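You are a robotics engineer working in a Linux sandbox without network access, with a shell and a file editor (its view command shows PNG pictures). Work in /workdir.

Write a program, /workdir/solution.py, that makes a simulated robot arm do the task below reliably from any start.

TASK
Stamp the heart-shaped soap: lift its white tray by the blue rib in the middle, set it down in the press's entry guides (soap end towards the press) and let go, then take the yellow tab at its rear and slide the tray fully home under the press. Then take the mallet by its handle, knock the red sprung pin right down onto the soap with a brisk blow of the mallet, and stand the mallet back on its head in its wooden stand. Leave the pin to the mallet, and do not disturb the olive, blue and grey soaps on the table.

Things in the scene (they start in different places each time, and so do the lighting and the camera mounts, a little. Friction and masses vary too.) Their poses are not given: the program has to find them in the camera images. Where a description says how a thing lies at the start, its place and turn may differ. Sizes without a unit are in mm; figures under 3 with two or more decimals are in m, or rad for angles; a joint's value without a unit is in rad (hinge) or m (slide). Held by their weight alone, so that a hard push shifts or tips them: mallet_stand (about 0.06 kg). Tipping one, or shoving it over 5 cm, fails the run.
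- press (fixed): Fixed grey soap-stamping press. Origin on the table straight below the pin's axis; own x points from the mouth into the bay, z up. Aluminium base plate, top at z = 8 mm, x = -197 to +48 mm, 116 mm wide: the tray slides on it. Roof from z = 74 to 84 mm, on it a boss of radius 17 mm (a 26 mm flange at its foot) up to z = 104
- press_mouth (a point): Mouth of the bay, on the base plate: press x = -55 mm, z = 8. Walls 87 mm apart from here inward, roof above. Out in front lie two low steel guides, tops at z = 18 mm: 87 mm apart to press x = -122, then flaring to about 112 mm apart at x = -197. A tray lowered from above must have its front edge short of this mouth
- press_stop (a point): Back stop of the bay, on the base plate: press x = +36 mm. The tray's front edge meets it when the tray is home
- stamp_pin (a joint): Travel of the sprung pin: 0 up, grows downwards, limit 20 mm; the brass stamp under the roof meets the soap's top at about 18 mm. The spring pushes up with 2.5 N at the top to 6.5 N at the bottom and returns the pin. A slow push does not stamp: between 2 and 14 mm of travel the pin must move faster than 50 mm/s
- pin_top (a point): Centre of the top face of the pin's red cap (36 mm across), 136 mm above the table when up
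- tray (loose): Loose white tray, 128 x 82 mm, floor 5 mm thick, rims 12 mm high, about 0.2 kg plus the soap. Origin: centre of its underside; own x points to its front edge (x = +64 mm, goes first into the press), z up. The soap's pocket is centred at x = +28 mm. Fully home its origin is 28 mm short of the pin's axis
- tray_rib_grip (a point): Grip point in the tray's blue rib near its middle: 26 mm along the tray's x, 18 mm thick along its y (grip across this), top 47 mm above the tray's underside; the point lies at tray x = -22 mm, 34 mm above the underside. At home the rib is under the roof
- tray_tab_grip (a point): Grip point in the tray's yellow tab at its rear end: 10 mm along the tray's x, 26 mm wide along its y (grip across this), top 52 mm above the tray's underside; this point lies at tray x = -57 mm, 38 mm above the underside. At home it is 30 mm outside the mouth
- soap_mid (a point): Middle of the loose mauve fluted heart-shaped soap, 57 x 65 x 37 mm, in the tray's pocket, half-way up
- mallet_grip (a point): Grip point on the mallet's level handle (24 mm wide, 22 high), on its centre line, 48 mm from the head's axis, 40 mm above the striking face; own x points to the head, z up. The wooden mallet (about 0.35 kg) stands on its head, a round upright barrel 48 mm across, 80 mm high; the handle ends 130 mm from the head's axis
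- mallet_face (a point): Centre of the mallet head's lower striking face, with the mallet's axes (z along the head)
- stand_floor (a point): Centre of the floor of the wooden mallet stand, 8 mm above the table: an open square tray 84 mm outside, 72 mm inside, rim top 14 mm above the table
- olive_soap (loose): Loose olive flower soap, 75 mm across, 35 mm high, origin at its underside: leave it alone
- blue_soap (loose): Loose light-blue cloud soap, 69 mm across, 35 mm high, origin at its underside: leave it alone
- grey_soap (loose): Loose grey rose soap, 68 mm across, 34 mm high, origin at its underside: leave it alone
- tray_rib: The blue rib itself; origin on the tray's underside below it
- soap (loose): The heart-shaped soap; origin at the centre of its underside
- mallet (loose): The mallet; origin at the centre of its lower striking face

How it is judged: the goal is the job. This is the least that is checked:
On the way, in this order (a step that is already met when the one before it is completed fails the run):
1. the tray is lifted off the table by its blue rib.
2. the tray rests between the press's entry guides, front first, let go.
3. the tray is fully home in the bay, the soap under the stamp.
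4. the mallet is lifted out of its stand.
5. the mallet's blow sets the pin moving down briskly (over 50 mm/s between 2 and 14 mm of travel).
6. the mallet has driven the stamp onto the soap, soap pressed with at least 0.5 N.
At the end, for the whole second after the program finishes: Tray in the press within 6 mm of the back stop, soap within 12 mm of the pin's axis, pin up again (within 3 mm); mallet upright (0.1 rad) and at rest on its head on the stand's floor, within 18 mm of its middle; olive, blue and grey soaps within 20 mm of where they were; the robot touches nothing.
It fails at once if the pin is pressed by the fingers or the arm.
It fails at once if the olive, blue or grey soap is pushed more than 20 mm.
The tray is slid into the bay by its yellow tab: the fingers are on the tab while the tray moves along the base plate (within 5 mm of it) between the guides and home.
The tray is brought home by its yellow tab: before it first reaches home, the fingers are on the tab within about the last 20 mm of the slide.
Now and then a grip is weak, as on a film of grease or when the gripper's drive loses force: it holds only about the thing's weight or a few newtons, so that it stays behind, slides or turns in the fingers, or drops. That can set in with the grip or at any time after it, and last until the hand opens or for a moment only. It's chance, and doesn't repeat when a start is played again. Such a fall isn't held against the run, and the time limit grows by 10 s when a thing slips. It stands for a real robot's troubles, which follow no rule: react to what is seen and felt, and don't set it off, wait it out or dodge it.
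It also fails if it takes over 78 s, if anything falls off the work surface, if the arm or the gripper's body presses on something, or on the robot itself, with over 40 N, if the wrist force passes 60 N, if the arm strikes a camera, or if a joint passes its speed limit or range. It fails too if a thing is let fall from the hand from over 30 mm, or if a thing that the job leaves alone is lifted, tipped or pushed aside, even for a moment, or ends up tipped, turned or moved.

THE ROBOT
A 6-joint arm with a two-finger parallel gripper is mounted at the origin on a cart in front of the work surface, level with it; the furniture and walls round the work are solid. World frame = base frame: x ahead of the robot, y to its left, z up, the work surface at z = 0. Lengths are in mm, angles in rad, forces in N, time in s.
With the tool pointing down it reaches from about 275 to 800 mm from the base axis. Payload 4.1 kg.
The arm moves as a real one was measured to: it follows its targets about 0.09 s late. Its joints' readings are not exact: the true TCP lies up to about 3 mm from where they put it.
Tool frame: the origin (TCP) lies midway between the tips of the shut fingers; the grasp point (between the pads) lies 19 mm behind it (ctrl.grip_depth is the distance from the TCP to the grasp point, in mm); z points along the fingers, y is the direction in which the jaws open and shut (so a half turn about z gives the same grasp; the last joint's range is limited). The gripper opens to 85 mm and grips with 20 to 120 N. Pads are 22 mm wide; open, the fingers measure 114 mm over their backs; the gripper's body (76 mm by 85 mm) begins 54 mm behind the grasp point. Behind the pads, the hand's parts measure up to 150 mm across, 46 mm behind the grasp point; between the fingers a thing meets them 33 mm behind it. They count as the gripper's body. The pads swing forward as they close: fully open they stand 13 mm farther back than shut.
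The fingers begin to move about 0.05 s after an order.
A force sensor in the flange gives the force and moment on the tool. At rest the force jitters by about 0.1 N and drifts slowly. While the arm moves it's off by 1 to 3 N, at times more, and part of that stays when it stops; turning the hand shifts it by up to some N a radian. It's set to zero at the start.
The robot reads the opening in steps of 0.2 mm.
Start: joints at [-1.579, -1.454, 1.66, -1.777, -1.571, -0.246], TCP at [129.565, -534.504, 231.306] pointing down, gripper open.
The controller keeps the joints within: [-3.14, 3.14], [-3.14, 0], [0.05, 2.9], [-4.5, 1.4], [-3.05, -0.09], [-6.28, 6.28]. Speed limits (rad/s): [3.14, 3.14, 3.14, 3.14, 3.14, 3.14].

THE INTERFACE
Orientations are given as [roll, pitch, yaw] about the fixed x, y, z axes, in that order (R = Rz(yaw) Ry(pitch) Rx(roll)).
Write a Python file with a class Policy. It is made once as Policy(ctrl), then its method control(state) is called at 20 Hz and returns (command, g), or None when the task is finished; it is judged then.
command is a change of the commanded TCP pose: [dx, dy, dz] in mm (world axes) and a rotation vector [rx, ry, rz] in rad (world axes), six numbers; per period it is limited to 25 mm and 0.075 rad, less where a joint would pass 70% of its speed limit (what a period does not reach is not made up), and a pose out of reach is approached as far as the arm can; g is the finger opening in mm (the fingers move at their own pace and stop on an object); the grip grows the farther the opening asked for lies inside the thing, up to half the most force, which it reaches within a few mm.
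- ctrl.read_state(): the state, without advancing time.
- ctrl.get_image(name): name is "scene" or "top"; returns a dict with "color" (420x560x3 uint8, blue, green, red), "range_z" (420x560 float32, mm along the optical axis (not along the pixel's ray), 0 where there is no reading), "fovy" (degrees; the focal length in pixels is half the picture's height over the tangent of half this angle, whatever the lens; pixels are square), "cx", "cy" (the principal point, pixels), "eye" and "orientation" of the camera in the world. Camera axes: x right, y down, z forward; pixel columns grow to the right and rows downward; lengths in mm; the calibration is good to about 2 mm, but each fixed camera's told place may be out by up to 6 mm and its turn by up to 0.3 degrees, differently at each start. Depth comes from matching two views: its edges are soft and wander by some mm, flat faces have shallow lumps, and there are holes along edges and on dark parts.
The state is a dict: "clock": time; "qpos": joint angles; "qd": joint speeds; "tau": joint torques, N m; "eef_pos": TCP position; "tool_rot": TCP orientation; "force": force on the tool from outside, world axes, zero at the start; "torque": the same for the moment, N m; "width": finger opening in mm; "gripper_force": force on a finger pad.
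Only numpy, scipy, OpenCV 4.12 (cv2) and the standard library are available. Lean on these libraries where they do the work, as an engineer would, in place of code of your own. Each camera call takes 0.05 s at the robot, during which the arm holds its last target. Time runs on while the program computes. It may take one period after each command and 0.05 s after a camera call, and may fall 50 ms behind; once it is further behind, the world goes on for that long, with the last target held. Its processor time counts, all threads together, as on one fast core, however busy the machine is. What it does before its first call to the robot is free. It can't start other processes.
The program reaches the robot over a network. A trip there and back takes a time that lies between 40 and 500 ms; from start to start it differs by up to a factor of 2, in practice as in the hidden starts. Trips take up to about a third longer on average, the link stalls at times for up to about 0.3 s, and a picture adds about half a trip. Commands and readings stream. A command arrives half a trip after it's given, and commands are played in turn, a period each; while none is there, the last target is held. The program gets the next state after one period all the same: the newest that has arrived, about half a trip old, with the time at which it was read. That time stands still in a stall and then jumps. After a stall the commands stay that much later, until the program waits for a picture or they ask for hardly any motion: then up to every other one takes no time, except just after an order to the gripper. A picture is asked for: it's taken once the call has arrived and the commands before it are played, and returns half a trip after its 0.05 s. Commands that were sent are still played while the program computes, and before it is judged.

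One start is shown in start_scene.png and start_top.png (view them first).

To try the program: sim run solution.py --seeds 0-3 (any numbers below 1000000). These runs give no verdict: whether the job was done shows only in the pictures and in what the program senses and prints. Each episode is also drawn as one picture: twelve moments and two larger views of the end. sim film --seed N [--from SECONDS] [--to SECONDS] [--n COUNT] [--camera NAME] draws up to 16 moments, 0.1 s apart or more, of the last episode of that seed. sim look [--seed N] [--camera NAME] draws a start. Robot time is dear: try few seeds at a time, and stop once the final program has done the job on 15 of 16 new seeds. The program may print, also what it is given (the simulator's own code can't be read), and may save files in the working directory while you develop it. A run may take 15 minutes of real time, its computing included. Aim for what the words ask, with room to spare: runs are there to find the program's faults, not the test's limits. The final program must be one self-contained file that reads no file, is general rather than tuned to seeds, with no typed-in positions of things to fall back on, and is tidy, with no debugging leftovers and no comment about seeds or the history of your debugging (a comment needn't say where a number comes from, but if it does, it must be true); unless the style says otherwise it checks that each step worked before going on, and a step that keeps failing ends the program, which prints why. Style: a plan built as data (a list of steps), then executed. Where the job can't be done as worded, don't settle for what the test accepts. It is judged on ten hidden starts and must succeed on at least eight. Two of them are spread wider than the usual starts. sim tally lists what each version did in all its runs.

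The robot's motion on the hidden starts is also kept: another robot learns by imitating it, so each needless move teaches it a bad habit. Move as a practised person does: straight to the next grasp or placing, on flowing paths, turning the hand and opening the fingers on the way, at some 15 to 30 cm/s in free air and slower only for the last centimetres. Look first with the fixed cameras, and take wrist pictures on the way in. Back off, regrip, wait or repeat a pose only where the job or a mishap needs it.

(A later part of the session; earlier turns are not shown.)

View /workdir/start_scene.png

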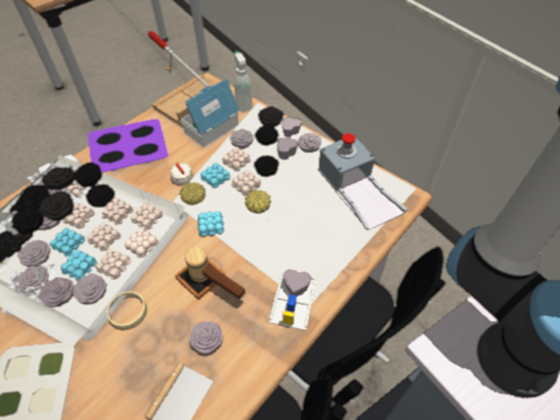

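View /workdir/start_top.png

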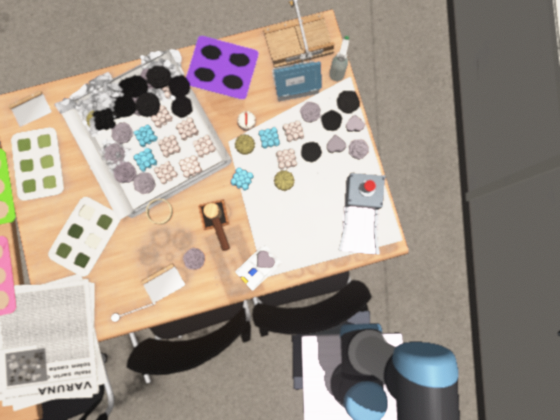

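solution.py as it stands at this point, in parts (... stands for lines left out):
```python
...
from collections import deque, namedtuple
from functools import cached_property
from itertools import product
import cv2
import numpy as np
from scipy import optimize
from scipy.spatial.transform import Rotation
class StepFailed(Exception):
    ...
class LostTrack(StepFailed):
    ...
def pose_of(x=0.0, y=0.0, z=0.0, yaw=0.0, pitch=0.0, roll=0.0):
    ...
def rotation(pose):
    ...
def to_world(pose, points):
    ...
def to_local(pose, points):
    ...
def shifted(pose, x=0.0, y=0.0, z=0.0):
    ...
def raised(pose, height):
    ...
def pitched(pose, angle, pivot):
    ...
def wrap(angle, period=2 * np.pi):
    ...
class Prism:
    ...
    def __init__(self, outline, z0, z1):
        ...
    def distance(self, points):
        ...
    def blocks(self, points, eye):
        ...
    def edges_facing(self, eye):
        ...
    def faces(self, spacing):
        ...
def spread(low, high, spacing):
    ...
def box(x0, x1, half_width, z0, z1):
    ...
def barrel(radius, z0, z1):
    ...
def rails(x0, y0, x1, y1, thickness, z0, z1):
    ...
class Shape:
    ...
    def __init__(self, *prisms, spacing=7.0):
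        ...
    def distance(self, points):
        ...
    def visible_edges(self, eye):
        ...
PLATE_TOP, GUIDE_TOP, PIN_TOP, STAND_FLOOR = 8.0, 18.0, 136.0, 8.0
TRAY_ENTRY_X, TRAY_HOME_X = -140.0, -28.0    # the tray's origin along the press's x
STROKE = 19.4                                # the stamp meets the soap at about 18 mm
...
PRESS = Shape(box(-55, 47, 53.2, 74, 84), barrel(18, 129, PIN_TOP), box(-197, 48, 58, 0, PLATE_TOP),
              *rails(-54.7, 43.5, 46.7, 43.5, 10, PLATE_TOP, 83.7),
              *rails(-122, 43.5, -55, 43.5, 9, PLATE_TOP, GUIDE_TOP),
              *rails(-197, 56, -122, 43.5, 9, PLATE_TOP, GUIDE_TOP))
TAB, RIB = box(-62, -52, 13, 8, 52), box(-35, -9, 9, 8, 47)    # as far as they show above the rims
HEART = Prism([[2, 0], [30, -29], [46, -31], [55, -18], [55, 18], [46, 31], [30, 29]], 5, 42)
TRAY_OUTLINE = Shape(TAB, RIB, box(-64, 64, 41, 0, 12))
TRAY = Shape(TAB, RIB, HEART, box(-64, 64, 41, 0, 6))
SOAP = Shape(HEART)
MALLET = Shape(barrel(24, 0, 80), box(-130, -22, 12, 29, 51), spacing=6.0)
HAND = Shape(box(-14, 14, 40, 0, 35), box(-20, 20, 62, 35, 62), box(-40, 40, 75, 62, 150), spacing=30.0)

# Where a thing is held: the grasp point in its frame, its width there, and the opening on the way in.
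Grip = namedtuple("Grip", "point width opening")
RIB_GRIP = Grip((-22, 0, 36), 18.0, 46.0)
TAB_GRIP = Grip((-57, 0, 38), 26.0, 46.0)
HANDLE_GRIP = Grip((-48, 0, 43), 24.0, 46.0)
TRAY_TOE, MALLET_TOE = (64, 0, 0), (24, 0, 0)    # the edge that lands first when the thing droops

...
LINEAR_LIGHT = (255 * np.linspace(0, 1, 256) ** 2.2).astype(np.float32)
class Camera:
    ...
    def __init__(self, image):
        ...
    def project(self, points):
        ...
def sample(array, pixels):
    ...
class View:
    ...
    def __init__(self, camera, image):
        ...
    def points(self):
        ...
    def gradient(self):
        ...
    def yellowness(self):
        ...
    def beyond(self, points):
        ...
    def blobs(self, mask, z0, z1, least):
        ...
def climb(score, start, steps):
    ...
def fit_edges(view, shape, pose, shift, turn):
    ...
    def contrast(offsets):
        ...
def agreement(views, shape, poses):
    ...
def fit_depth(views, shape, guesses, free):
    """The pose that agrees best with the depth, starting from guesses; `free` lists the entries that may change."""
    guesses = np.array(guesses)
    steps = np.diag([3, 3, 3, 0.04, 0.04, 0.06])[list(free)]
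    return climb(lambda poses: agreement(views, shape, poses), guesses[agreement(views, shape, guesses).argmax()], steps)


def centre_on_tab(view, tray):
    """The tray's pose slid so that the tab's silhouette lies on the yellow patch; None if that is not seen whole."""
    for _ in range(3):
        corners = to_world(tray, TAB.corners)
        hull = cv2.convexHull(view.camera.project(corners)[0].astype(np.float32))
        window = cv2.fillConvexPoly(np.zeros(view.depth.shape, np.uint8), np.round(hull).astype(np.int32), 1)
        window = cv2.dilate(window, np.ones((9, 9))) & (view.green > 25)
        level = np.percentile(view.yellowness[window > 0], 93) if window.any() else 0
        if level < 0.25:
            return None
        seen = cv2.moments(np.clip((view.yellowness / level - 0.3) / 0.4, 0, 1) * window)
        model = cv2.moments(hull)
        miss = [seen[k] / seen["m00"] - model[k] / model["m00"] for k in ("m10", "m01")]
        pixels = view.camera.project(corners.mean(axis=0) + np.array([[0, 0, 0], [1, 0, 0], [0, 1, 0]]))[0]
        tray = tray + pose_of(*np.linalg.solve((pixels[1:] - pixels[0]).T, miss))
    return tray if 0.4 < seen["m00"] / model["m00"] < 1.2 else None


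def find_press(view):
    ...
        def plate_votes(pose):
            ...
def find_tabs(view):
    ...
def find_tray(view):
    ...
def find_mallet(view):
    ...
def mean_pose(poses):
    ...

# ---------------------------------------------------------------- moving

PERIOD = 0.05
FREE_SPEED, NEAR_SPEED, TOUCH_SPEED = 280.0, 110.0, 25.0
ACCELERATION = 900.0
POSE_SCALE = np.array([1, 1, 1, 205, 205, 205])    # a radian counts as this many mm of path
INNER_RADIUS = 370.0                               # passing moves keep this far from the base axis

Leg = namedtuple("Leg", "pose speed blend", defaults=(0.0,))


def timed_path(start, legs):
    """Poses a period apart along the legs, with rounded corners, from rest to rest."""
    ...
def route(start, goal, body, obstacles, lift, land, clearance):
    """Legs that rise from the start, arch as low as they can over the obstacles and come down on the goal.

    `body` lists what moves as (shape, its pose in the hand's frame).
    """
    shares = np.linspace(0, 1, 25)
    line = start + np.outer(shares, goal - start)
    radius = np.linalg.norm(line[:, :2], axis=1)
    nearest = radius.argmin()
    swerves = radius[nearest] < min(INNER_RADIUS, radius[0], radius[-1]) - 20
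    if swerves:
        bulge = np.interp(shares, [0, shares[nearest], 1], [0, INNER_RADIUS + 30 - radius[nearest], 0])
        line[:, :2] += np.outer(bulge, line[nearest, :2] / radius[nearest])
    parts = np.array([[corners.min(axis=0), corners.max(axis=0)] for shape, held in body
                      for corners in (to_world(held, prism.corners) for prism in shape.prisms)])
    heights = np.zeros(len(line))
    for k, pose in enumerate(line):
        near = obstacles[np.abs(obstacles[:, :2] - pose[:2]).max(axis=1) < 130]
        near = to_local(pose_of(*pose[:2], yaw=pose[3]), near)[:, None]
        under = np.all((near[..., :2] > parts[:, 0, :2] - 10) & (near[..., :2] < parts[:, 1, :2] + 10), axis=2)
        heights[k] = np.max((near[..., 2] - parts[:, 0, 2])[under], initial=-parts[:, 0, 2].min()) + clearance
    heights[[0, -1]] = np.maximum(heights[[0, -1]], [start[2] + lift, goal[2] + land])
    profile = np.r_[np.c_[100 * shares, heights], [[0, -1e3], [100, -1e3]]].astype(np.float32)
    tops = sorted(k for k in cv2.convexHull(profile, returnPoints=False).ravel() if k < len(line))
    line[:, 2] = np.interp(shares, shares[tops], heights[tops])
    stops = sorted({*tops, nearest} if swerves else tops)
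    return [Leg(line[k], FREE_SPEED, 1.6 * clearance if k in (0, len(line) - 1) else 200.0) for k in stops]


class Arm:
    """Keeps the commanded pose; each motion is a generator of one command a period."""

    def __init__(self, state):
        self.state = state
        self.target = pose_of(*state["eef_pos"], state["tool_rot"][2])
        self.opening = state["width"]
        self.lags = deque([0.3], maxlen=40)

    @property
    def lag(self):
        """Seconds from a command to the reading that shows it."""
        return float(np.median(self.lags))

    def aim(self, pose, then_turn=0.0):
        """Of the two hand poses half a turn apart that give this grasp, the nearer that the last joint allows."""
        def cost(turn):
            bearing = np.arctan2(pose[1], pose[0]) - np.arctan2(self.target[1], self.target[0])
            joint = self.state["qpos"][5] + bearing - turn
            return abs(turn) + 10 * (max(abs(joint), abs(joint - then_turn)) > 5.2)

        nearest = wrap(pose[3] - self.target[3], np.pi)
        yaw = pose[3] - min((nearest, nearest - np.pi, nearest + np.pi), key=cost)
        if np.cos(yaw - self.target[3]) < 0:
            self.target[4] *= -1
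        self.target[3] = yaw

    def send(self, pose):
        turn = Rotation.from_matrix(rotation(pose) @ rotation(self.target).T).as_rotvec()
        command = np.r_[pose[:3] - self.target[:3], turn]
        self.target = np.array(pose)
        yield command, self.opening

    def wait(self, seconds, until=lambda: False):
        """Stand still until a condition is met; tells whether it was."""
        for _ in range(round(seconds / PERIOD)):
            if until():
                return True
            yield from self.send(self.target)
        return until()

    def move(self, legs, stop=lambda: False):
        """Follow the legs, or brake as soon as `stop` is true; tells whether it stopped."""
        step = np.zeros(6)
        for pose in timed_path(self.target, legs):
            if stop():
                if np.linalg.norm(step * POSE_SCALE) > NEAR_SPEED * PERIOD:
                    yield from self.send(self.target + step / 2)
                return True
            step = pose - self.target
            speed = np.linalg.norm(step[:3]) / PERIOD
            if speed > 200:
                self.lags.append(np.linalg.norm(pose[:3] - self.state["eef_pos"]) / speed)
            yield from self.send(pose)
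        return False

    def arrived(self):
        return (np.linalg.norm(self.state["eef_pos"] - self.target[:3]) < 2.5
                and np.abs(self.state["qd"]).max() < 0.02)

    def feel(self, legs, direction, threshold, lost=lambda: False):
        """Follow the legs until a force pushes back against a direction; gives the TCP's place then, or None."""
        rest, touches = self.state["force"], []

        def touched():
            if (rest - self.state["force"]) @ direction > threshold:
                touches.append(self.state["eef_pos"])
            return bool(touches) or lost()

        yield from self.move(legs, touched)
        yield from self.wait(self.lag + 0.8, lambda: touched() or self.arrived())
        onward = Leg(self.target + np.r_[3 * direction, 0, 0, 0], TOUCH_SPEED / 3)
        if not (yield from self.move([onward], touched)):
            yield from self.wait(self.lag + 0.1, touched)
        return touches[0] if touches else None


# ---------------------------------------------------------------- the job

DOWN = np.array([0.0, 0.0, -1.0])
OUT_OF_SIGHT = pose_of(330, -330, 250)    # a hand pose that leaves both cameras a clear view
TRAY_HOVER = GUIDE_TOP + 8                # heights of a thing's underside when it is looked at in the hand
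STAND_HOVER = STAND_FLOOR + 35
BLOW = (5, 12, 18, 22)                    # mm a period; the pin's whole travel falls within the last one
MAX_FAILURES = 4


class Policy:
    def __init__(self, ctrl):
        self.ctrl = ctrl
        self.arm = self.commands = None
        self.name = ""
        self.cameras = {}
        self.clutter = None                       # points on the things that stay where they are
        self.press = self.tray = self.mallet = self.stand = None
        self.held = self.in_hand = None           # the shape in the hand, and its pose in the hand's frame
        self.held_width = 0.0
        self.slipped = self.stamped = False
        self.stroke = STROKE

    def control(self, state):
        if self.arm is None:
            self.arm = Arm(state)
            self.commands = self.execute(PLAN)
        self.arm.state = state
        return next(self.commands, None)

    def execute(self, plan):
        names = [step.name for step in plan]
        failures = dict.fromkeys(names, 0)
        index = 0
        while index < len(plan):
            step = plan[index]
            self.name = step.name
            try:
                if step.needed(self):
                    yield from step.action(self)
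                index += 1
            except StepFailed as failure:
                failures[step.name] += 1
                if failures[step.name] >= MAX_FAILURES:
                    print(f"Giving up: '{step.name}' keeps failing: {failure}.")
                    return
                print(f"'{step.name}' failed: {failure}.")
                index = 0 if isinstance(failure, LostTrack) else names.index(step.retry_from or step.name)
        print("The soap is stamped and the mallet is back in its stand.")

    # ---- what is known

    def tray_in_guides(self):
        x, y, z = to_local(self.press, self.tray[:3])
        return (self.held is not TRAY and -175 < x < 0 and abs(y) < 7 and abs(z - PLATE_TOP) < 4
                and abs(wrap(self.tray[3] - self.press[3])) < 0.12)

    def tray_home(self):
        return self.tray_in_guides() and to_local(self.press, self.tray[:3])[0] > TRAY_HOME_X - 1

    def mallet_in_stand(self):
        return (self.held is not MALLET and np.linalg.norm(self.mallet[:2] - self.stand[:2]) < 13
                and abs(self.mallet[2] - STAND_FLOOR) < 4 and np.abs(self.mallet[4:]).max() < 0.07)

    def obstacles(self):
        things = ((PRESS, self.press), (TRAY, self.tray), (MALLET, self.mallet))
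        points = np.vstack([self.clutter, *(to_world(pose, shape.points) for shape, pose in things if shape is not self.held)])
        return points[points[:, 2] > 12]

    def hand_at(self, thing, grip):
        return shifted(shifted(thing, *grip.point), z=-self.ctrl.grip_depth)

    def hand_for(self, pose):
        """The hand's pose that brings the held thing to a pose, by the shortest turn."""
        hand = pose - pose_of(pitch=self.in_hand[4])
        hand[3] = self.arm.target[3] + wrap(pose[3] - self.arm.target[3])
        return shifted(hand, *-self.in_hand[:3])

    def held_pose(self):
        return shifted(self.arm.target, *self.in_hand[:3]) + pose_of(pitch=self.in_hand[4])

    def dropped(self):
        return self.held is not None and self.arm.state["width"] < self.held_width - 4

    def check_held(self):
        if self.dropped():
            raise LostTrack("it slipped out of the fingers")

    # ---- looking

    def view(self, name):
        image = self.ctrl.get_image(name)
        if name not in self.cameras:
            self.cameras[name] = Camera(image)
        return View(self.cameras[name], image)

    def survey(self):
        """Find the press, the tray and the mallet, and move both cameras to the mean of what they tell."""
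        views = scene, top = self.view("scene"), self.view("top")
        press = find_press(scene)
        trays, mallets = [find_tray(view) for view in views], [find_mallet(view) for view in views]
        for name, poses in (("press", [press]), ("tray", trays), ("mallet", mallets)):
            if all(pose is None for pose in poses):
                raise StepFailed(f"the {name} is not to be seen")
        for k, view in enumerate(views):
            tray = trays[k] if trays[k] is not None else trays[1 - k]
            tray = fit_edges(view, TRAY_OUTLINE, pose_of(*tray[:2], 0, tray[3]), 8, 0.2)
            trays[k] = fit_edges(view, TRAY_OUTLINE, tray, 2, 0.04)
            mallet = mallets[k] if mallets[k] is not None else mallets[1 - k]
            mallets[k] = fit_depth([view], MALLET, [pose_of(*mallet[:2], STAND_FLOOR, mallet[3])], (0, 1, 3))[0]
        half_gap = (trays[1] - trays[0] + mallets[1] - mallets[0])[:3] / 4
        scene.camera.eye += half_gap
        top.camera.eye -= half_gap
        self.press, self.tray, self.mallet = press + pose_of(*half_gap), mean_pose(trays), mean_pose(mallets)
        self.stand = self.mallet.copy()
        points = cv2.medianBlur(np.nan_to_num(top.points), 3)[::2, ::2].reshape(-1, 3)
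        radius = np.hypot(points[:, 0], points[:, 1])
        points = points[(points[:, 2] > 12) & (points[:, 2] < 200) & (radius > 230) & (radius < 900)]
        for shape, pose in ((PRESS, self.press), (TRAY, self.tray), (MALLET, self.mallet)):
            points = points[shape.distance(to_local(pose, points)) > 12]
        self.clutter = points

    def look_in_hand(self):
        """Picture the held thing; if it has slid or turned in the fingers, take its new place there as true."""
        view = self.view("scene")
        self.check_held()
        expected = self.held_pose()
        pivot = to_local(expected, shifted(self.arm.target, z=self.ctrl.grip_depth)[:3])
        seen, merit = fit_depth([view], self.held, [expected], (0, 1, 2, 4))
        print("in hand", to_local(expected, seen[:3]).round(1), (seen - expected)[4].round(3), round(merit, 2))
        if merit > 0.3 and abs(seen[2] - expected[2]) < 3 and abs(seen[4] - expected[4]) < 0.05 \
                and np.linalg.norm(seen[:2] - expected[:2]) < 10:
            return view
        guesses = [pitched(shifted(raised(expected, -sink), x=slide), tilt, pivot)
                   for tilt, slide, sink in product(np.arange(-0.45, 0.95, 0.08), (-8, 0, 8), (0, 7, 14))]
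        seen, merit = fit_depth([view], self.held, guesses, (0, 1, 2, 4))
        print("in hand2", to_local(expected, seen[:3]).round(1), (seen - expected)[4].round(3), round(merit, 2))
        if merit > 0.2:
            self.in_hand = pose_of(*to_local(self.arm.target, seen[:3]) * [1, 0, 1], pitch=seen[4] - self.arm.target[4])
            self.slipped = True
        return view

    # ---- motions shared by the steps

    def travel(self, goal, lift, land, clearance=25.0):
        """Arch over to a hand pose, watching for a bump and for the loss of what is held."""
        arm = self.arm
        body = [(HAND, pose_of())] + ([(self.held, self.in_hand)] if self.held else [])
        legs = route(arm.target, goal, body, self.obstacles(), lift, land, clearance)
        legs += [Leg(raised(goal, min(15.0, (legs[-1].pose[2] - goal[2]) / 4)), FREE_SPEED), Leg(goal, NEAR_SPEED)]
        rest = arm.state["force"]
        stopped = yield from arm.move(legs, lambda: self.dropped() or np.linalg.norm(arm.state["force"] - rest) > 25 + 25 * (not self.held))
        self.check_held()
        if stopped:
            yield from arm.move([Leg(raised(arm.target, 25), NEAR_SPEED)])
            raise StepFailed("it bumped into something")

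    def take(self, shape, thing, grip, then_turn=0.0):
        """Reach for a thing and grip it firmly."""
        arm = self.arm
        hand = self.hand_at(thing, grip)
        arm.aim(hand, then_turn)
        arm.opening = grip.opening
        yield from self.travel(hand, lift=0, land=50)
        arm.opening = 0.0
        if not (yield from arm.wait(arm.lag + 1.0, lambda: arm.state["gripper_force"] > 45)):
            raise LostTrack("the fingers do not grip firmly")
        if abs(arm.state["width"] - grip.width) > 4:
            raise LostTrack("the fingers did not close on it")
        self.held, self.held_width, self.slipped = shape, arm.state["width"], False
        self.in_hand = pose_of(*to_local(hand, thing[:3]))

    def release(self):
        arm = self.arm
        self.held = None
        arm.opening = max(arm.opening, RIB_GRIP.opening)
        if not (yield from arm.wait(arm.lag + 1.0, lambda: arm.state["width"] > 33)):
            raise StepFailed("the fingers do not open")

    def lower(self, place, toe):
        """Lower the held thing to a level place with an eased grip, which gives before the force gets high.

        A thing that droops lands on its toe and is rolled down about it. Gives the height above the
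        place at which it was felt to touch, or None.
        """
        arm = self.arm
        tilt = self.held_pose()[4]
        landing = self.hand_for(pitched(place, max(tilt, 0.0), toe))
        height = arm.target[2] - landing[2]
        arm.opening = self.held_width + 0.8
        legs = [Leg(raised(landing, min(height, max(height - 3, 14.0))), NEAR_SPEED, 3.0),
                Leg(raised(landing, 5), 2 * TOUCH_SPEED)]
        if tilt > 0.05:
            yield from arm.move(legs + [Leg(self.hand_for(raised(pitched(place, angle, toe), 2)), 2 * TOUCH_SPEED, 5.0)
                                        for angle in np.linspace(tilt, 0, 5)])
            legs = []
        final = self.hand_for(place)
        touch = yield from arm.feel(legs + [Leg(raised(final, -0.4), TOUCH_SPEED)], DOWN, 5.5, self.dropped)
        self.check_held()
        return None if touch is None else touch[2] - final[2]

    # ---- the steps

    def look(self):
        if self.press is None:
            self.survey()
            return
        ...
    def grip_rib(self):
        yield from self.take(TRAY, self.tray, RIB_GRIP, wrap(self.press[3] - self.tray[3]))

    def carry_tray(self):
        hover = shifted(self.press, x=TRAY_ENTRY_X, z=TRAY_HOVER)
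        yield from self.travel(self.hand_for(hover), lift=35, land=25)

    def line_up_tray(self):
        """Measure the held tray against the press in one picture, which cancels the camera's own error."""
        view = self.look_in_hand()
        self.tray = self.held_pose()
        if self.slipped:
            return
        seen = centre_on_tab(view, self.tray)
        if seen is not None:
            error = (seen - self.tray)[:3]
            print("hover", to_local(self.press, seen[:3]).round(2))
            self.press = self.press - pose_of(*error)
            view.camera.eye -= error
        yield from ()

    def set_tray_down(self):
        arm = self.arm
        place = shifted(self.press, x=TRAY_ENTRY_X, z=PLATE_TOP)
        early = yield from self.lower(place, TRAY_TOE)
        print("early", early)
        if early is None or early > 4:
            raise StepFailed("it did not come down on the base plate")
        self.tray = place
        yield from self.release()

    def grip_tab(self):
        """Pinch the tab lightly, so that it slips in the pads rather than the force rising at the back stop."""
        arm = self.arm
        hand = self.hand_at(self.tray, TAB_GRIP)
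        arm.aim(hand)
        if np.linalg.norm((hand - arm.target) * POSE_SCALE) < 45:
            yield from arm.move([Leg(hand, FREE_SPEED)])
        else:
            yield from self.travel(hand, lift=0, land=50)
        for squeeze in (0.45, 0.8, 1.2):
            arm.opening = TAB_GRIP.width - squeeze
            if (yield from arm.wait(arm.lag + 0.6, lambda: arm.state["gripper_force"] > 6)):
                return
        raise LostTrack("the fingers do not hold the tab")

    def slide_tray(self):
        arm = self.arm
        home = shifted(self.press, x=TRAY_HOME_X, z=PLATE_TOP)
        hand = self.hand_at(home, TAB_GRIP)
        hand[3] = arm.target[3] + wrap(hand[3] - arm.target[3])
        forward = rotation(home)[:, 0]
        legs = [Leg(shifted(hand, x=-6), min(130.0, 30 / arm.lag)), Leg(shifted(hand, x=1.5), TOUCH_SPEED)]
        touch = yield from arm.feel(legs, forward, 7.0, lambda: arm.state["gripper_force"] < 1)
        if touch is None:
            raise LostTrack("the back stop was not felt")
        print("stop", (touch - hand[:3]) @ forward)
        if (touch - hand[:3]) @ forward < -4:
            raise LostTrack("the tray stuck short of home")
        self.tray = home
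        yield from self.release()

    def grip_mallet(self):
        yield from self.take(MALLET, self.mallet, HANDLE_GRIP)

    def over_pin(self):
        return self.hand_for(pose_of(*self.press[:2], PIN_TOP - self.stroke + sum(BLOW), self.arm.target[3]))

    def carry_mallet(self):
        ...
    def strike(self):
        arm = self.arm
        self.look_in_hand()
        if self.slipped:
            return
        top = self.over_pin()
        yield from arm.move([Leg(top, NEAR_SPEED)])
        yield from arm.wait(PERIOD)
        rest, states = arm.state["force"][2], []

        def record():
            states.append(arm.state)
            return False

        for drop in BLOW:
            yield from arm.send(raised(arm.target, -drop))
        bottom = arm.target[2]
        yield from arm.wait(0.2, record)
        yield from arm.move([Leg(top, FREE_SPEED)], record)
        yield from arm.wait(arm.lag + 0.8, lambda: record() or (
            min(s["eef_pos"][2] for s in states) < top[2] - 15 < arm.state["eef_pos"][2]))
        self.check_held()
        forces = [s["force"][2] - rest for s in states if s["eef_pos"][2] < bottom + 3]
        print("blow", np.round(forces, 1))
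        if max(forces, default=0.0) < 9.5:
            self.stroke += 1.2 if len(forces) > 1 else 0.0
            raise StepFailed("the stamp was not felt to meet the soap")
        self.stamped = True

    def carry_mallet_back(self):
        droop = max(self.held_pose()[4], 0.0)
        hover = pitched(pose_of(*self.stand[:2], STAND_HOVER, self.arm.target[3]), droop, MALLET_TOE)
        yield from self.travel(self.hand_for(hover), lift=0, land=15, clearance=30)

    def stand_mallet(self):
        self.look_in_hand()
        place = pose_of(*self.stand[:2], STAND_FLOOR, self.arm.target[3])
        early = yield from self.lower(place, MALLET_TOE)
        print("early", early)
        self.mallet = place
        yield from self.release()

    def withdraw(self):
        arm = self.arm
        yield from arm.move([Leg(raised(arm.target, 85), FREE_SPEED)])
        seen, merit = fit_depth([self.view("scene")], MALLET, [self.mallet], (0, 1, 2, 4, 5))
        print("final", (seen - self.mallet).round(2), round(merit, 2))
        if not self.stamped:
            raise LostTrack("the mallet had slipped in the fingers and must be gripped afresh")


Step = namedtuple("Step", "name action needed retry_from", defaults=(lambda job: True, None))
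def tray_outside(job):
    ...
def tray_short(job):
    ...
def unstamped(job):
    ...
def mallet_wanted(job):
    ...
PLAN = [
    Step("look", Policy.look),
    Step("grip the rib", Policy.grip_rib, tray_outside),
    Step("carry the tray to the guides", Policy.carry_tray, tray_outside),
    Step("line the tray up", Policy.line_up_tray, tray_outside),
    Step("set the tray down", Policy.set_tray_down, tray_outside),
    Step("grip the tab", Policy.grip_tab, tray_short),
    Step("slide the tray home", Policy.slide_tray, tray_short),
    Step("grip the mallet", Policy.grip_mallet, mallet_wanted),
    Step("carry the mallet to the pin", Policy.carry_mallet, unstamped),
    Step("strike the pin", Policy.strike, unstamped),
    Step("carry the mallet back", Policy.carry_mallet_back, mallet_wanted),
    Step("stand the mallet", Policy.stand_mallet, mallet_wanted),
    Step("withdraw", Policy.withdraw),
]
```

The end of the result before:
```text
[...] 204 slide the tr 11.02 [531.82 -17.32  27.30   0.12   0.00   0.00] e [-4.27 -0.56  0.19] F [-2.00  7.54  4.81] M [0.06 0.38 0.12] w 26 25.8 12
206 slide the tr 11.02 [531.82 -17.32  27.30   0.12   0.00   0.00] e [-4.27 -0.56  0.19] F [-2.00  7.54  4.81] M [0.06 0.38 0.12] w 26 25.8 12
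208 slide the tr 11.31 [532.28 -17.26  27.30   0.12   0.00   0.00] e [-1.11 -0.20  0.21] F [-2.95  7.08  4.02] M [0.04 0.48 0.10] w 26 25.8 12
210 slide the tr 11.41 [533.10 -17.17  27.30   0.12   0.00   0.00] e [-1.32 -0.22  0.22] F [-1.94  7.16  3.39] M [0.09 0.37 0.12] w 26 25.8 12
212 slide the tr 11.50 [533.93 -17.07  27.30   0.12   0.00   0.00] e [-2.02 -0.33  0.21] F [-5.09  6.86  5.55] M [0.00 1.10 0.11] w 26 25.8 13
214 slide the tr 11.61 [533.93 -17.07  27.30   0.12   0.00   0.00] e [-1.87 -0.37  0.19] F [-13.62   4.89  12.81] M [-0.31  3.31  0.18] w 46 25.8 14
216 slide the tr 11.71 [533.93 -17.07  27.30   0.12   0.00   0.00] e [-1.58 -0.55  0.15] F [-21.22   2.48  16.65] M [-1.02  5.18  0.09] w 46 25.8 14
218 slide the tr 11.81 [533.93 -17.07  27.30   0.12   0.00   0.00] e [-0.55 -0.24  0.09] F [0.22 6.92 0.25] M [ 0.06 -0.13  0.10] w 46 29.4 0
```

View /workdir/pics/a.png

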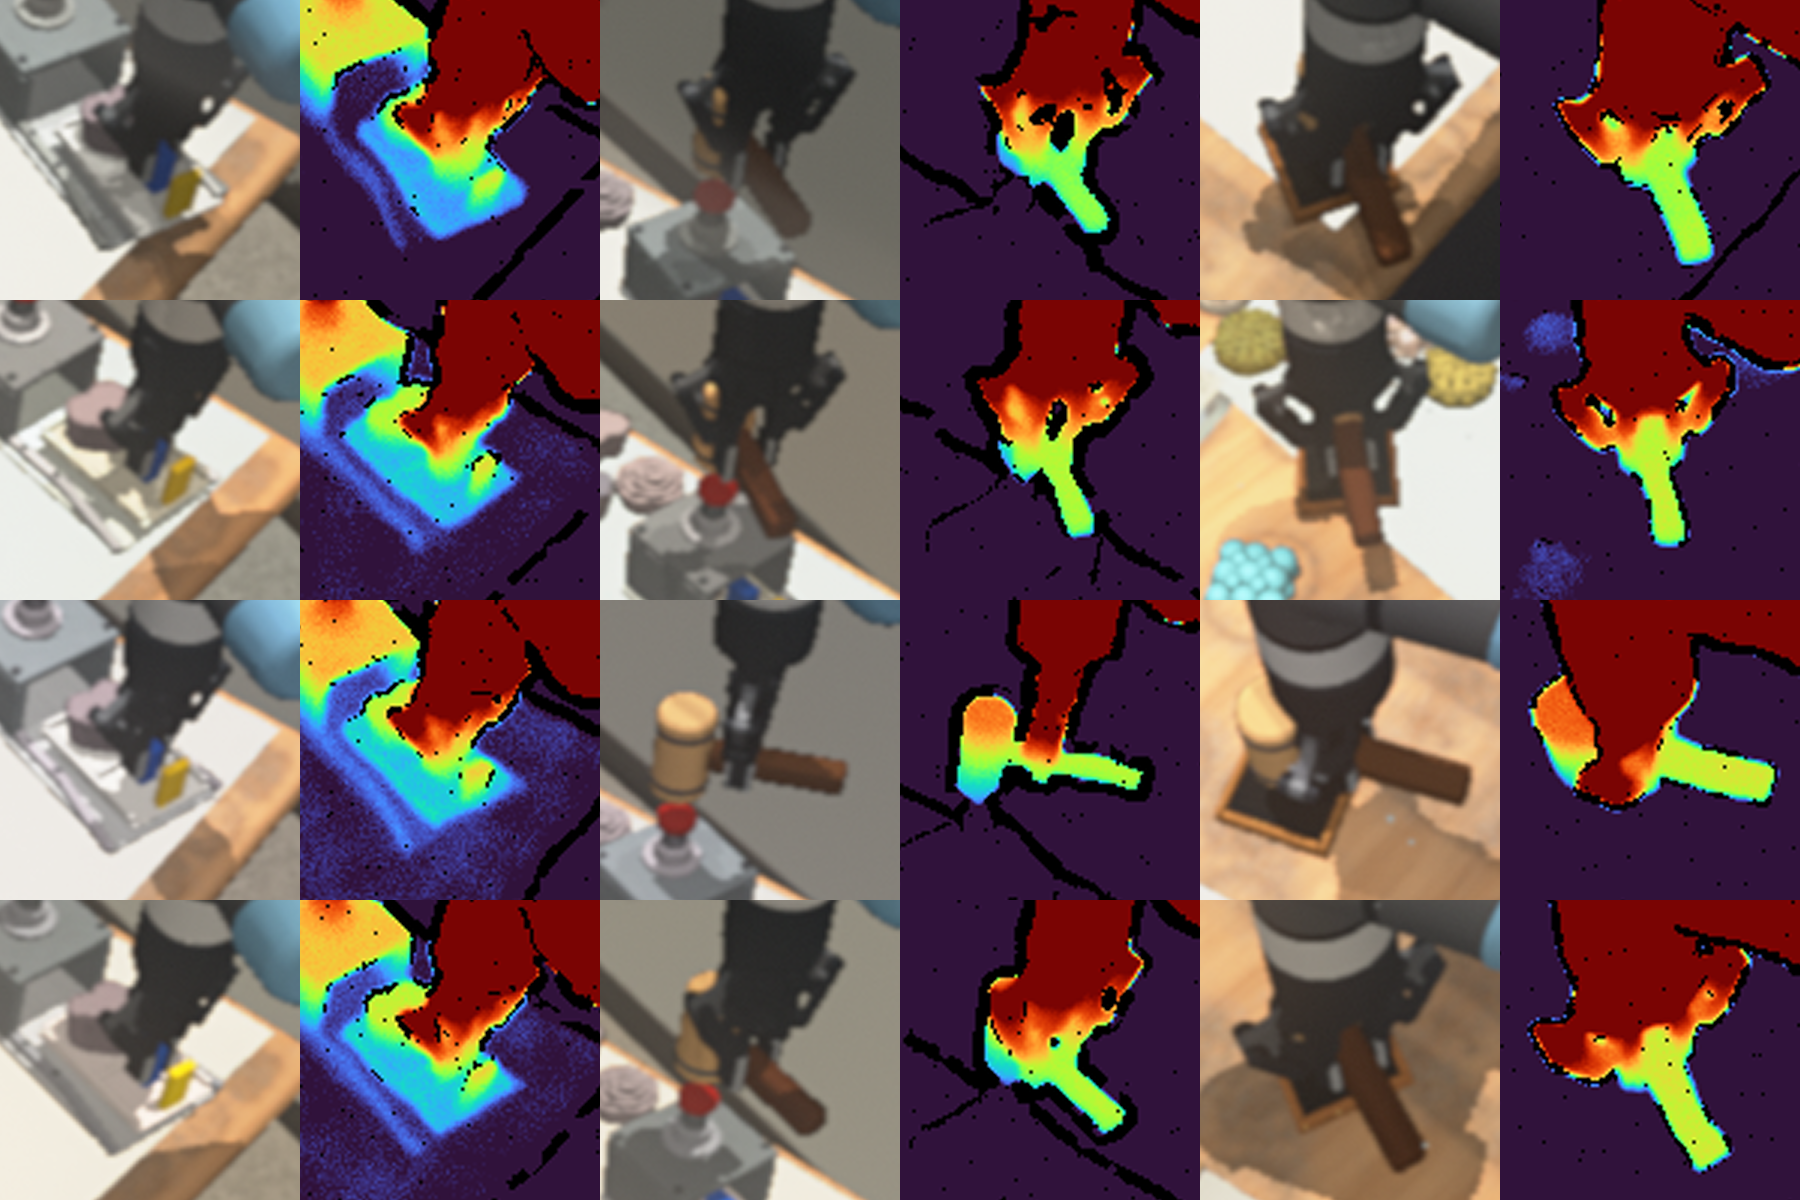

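```bash
cd /workdir; python3 - <<'E'
s=open('solution.py').read()
def between(a,b,new):
    global s
    i=s.index(a); j=s.index(b,i); s=s[:i]+new+s[j:]
def rep(a,b):
    global s
    assert s.count(a)==1,(a,s.count(a)); s=s.replace(a,b)
between("# Where a thing is held","TRAY_TOE",'''# How a thing is held: the grasp point in its frame, its width there, and the force on a pad. The forces are
# moderate, so that in a collision the thing gives way in the fingers before the wrist is overloaded.
Grip = namedtuple("Grip", "point width force")
RIB_GRIP = Grip((-22, 0, 36), 18.0, 30.0)
TAB_GRIP = Grip((-59, 0, 38), 26.0, 12.0)
HANDLE_GRIP = Grip((-48, 0, 43), 24.0, 42.0)
''')
rep("INNER_RADIUS = 370.0 ","""OPEN = 46.0                                        # finger opening on the way to a grip
PAD_STIFFNESS = 27.0                               # N on a pad per mm ordered inside the thing
SENSOR_HEIGHT = 0.264                              # m from the tray's underside up to the force sensor
INNER_RADIUS = 370.0 """)
between("    def arrived(self):","# ---------------------------------------------------------------- the job",'''    def feel(self, legs, direction, reach, leash, lost):
        """Follow the legs, then creep on in a direction until a force pushes back; gives the state then, or None.

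        The creep never gets more than the leash ahead of the readings, which bounds the force however late they come.
        """
        rest, touches = self.state["force"], []

        def done():
            if (rest - self.state["force"]) @ direction > 7.5:
                touches.append(self.state)
            return bool(touches) or lost()

        yield from self.move(legs, done)
        step = min(leash / self.lag, TOUCH_SPEED) * PERIOD
        for _ in range(round(6 / PERIOD)):
            ahead = (self.target[:3] - self.state["eef_pos"]) @ direction
            if done() or (reach <= 0 and ahead < 0.5):
                break
            advance = np.clip(leash - ahead, 0, min(step, reach))
            reach -= advance
            yield from self.send(self.target + pose_of(*advance * direction))
        return touches[0] if touches else None


''')
rep('''        image = self.ctrl.get_image(name)
''','''        image = self.ctrl.get_image(name)
        if self.arm: self.arm.state = self.ctrl.read_state()
''')
between("    def look_in_hand(self):","    # ---- motions shared",'''    def look_in_hand(self):
        """Picture the held thing; if it has slid or turned in the fingers, take its new place there as true."""
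        yield from self.arm.wait(0.15)
        view = self.view("scene")
        self.check_held()
        expected = self.held_pose()
        pivot = to_local(expected, shifted(self.arm.target, z=self.ctrl.grip_depth)[:3])
        seen = find_slip(view, self.held, expected, pivot)
        if seen is not None:
            print("slipped", seen - expected)
            self.in_hand = pose_of(*to_local(self.arm.target, seen[:3]) * [1, 0, 1], pitch=seen[4] - self.arm.target[4])
            self.slipped = True
        return view

''')
rep("def centre_on_tab(",'''def find_slip(view, shape, expected, pivot):
    """The pose of a held thing if the picture shows it to have turned or sunk between the pads, else None."""
    nudges = [pose_of(x, y) for x, y in product((-6, -3, 0, 3, 6), repeat=2)]
    unmoved = agreement([view], shape, expected + np.array(nudges)).max()
    slips = [pitched(shifted(raised(expected, -sink), x=slide), tilt, pivot)
             for tilt, slide, sink in product(np.arange(-0.48, 1.0, 0.08), (-6, 0, 6), (0, 6, 12))]
    seen, merit = fit_depth([view], shape, slips, (0, 2, 4))
    tilt, sink = seen[4] - expected[4], (to_world(expected, pivot) - to_world(seen, pivot))[2]
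    print("in hand %.2f %.2f tilt %.2f sink %.1f" % (unmoved, merit, tilt, sink))
    return seen if merit > max(0.1, 1.3 * unmoved) and (abs(tilt) > 0.07 or sink > 4) else None


def centre_on_tab(''')
between("    def take(self","    # ---- the steps",'''    def squeeze(self, grip):
        arm = self.arm
        arm.opening = grip.width - grip.force / PAD_STIFFNESS
        if not (yield from arm.wait(arm.lag + 1.0, lambda: arm.state["gripper_force"] > grip.force / 2)):
            raise LostTrack("the fingers do not grip it firmly")
        if arm.state["width"] > grip.width + 4:
            yield from arm.wait(0.4)
        if arm.state["width"] > grip.width + 4:
            raise LostTrack("the fingers closed on something too wide")

    def take(self, shape, thing, grip, then_turn=0.0):
        """Reach for a thing and grip it."""
        arm = self.arm
        hand = self.hand_at(thing, grip)
        arm.aim(hand, then_turn)
        arm.opening = OPEN
        yield from self.travel(hand, lift=0, land=50)
        yield from self.squeeze(grip)
        self.held, self.slipped = shape, False
        self.in_hand = pose_of(*to_local(hand, thing[:3]))

    def release(self):
        arm = self.arm
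        self.held = None
        arm.opening = max(arm.opening, OPEN)
        if not (yield from arm.wait(arm.lag + 1.0, lambda: arm.state["width"] > 33)):
            raise StepFailed("the fingers do not open")

    def lower(self, place, toe):
        """Lower the held thing to a level place; one that droops lands on its toe and is rolled down about it.

        Gives the state at the touch and the thing's height above the place then.
        """
        arm = self.arm
        tilt = self.held_pose()[4]
        final = self.hand_for(place)
        landing = self.hand_for(pitched(place, max(tilt, 0.0), toe))
        legs = [Leg(raised(landing, min(arm.target[2] - landing[2], 15.0)), NEAR_SPEED, 3.0),
                Leg(raised(landing, 5), 2 * TOUCH_SPEED)]
        if tilt > 0.05:
            legs += [Leg(self.hand_for(raised(pitched(place, angle, toe), 5)), 2 * TOUCH_SPEED, 5.0)
                     for angle in np.linspace(tilt, 0, 5)]
        legs.append(Leg(raised(final, 5 if self.slipped else 0.6), TOUCH_SPEED))
        touch = yield from arm.feel(legs, DOWN, 12 if self.slipped else 6, 1.2, self.dropped)
        self.check_held()
        if touch is None:
            raise LostTrack("it was not felt to touch down")
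        print("early", touch["eef_pos"][2] - final[2])
        return touch, touch["eef_pos"][2] - final[2]

''')
rep('''self.arm.state["width"] < self.held_width - 4''','''self.arm.state["gripper_force"] < 0.2''')
rep("        self.held_width = 0.0\n","")
between("    def line_up_tray","    def grip_mallet",'''    def line_up_tray(self):
        """Measure the held tray against the press in one picture, which cancels the camera's own error."""
        view = yield from self.look_in_hand()
        self.tray = self.held_pose()
        seen = None if self.slipped else centre_on_tab(view, self.tray)
        if seen is not None:
            along, across, _ = to_local(self.tray, seen[:3])
            print("hover", along, across)
            self.in_hand[0] += along
            error = across * rotation(self.tray)[:, 1]    # the fingers centre the tray, so this is the cameras' error
            for place in (self.press, self.mallet, self.stand, *(camera.eye for camera in self.cameras.values())):
                place[:3] -= error

    def set_tray_down(self):
        arm = self.arm
        place = shifted(self.press, x=TRAY_ENTRY_X, z=PLATE_TOP)
        rest = arm.state
        touch, height = yield from self.lower(place, TRAY_TOE)
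        if height > 5:
            forward, left, _ = rotation(place).T
            roll = (touch["torque"] - rest["torque"]) @ forward - SENSOR_HEIGHT * (touch["force"] - rest["force"]) @ left
            print("roll", roll)
            self.press = shifted(self.press, y=-2.5 * np.sign(roll))
            hover = self.hand_for(shifted(self.press, x=TRAY_ENTRY_X, z=TRAY_HOVER))
            yield from arm.move([Leg(raised(arm.target, hover[2] - arm.target[2]), NEAR_SPEED, 3.0), Leg(hover, NEAR_SPEED)])
            yield from self.look_in_hand()
            raise StepFailed("it came down on a guide")
        self.tray = place
        yield from self.release()

    def grip_tab(self):
        arm = self.arm
        hand = self.hand_at(self.tray, TAB_GRIP)
        arm.aim(hand)
        if np.linalg.norm((hand - arm.target) * POSE_SCALE) < 45:
            yield from arm.move([Leg(hand, FREE_SPEED)])
        else:
            yield from self.travel(hand, lift=0, land=50)
        yield from self.squeeze(TAB_GRIP)

    def slide_tray(self):
        arm = self.arm
        home = shifted(self.press, x=TRAY_HOME_X, z=PLATE_TOP)
        hand = self.hand_at(home, TAB_GRIP)
        hand[3] = arm.target[3] + wrap(hand[3] - arm.target[3])
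        forward = rotation(home)[:, 0]
        legs = [Leg(shifted(hand, x=-5), min(150.0, 35 / arm.lag)), Leg(shifted(hand, x=-0.5), TOUCH_SPEED)]
        touch = yield from arm.feel(legs, forward, 6, 1.8, lambda: arm.state["gripper_force"] < 0.2)
        if touch is None:
            raise LostTrack("the back stop was not felt")
        print("stop", (touch["eef_pos"] - hand[:3]) @ forward)
        if (touch["eef_pos"] - hand[:3]) @ forward < -4:
            raise LostTrack("the tray stuck short of home")
        self.tray = home
        yield from self.release()

''')
rep('''        self.look_in_hand()
        if self.slipped:
            return
        top = self.over_pin()
        yield from arm.move([Leg(top, NEAR_SPEED)])
        yield from arm.wait(PERIOD)
''','''        yield from self.look_in_hand()
        if self.slipped:
            return
        top = self.over_pin()
        yield from arm.move([Leg(top, NEAR_SPEED)])
''')
between("    def stand_mallet","    def withdraw",'''    def stand_mallet(self):
        yield from self.look_in_hand()
        place = pose_of(*self.stand[:2], STAND_FLOOR, self.arm.target[3])
        _, height = yield from self.lower(place, MALLET_TOE)
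        if height > 4.5 and not self.slipped:
            yield from self.arm.move([Leg(raised(self.arm.target, 20), NEAR_SPEED)])
            raise StepFailed("it touched above the stand's floor")
        self.mallet = place
        yield from self.release()

''')
open('solution.py','w').write(s)
E
cat solution.py devtail.py > dev.py; sim run dev.py --seeds 6-11 | grep -v drawn
```

```text
seed 6: ran (7.77 s, 0.28 s of it while the program computed)
  peaks (forces smoothed over 0.04 s; joint_speed as a share of its limit): {'wrist_N': 3.03, 'joint_speed': 0.23}
  printed:
    LOG /workdir/logs/l013_1843.pkl
    'carry the tray to the guides' failed: it slipped out of the fingers.
    'look' failed: no second look yet.
    'look' failed: no second look yet.
    'look' failed: no second look yet.
    Giving up: 'look' keeps failing: no second look yet.
seed 7: ran (24.72 s, 0.35 s of it while the program computed)
  peaks (forces smoothed over 0.04 s; joint_speed as a share of its limit): {'wrist_N': 18.11, 'joint_speed': 0.3}
  printed:
    LOG /workdir/logs/l012_1846.pkl
    in hand 0.26 0.27 tilt -0.02 sink 0.6
    hover -8.766054786554948 1.4554999268517228
    early 8.786728527171697
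    roll -0.8641826207608877
    in hand 0.27 0.23 tilt -0.03 sink 0.8
    'set the tray down' failed: it came down on a guide.
    early 0.7785209579364256
    stop -0.7852254734784645
    in hand 0.10 0.12 tilt -0.08 sink 0.0
    blow [-0.2 19.8 19.8 17.4 15.3  7.1  3.2]
    in hand 0.16 0.11 tilt -0.01 sink 0.1
    early 0.16590022989361586
    final [ 0.43 -1.54 -1.72  0.   -0.    0.09] 0.25
    The soap is stamped and the mallet is back in its stand.
seed 8: ran (22.76 s, 0.29 s of it while the program computed)
  peaks (forces smoothed over 0.04 s; joint_speed as a share of its limit): {'wrist_N': 23.34, 'joint_speed': 0.3}
  printed:
    LOG /workdir/logs/l015_1844.pkl
    in hand 0.27 0.32 tilt 0.02 sink 2.1
    hover 1.1687555690396698 0.17453423161418605
    early 1.753084724064621
    stop -1.3626369270914718
    in hand 0.15 0.15 tilt 0.01 sink 1.7
    blow [12.9 12.9 17.2 15.3  8.2  4.8]
    in hand 0.19 0.18 tilt -0.01 sink 0.8
    early -0.08584944113781745
    final [-0.9  -0.28 -0.47  0.   -0.01  0.05] 0.4
    The soap is stamped and the mallet is back in its stand.
seed 9: ran (20.39 s, 0.29 s of it while the program computed)
  peaks (forces smoothed over 0.04 s; joint_speed as a share of its limit): {'wrist_N': 24.1, 'joint_speed': 0.34}
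  printed:
    LOG /workdir/logs/l014_1842.pkl
    in hand 0.36 0.35 tilt 0.01 sink 0.4
    hover -0.7981097985465576 1.2552804085003453
    early 0.023397979795340973
    stop -0.44410981226429974
    in hand 0.18 0.21 tilt 0.03 sink 2.0
    blow [ 1.6 18.8 18.8 16.3 11.6  5.9]
    in hand 0.20 0.21 tilt -0.05 sink -1.7
    early -0.08182755483892379
    final [ 0.09  1.48 -1.06  0.   -0.01  0.04] 0.38
    The soap is stamped and the mallet is back in its stand.
seed 10: ran (24.07 s, 0.4 s of it while the program computed)
  peaks (forces smoothed over 0.04 s; joint_speed as a share of its limit): {'wrist_N': 20.85, 'joint_speed': 0.3}
  printed:
    LOG /workdir/logs/l016_1882.pkl
    in hand 0.30 0.30 tilt -0.05 sink 1.6
    hover 1.9713271823169274 1.0784104623542972
    early -0.30703303310775
    stop 0.4280093219810253
    in hand 0.14 0.16 tilt -0.07 sink 1.4
    blow [20.  20.  17.6 15.2  6.5  4.5]
    in hand 0.19 0.17 tilt -0.03 sink 0.0
    early -0.014882108285434015
    final [ 2.17 -0.85 -0.3   0.   -0.01  0.01] 0.31
    The soap is stamped and the mallet is back in its stand.
seed 11: ran (22.68 s, 0.26 s of it while the program computed)
  peaks (forces smoothed over 0.04 s; joint_speed as a share of its limit): {'wrist_N': 22.78, 'joint_speed': 0.47}
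  printed:
    LOG /workdir/logs/l017_1890.pkl
    in hand 0.26 0.28 tilt 0.01 sink 0.7
    hover -11.275750760619319 0.8271710539462631
    early -0.06372486249559373
    stop -2.137364491873005
    in hand 0.10 0.15 tilt -0.04 sink 4.1
    slipped [ 0.43824802  0.54566675 -2.39964051  0.         -0.03560084  0.        ]
    in hand 0.13 0.17 tilt 0.01 sink -2.6
    early -2.8729188787025066
    final [ 0.55 -0.54 -0.61  0.   -0.01  0.04] 0.42
    'withdraw' failed: the mallet had slipped in the fingers and must be gripped afresh.
    'look' failed: no second look yet.
    'look' failed: no second look yet.
    'look' failed: no second look yet.
    Giving up: 'look' keeps failing: no second look yet.
6 run
```

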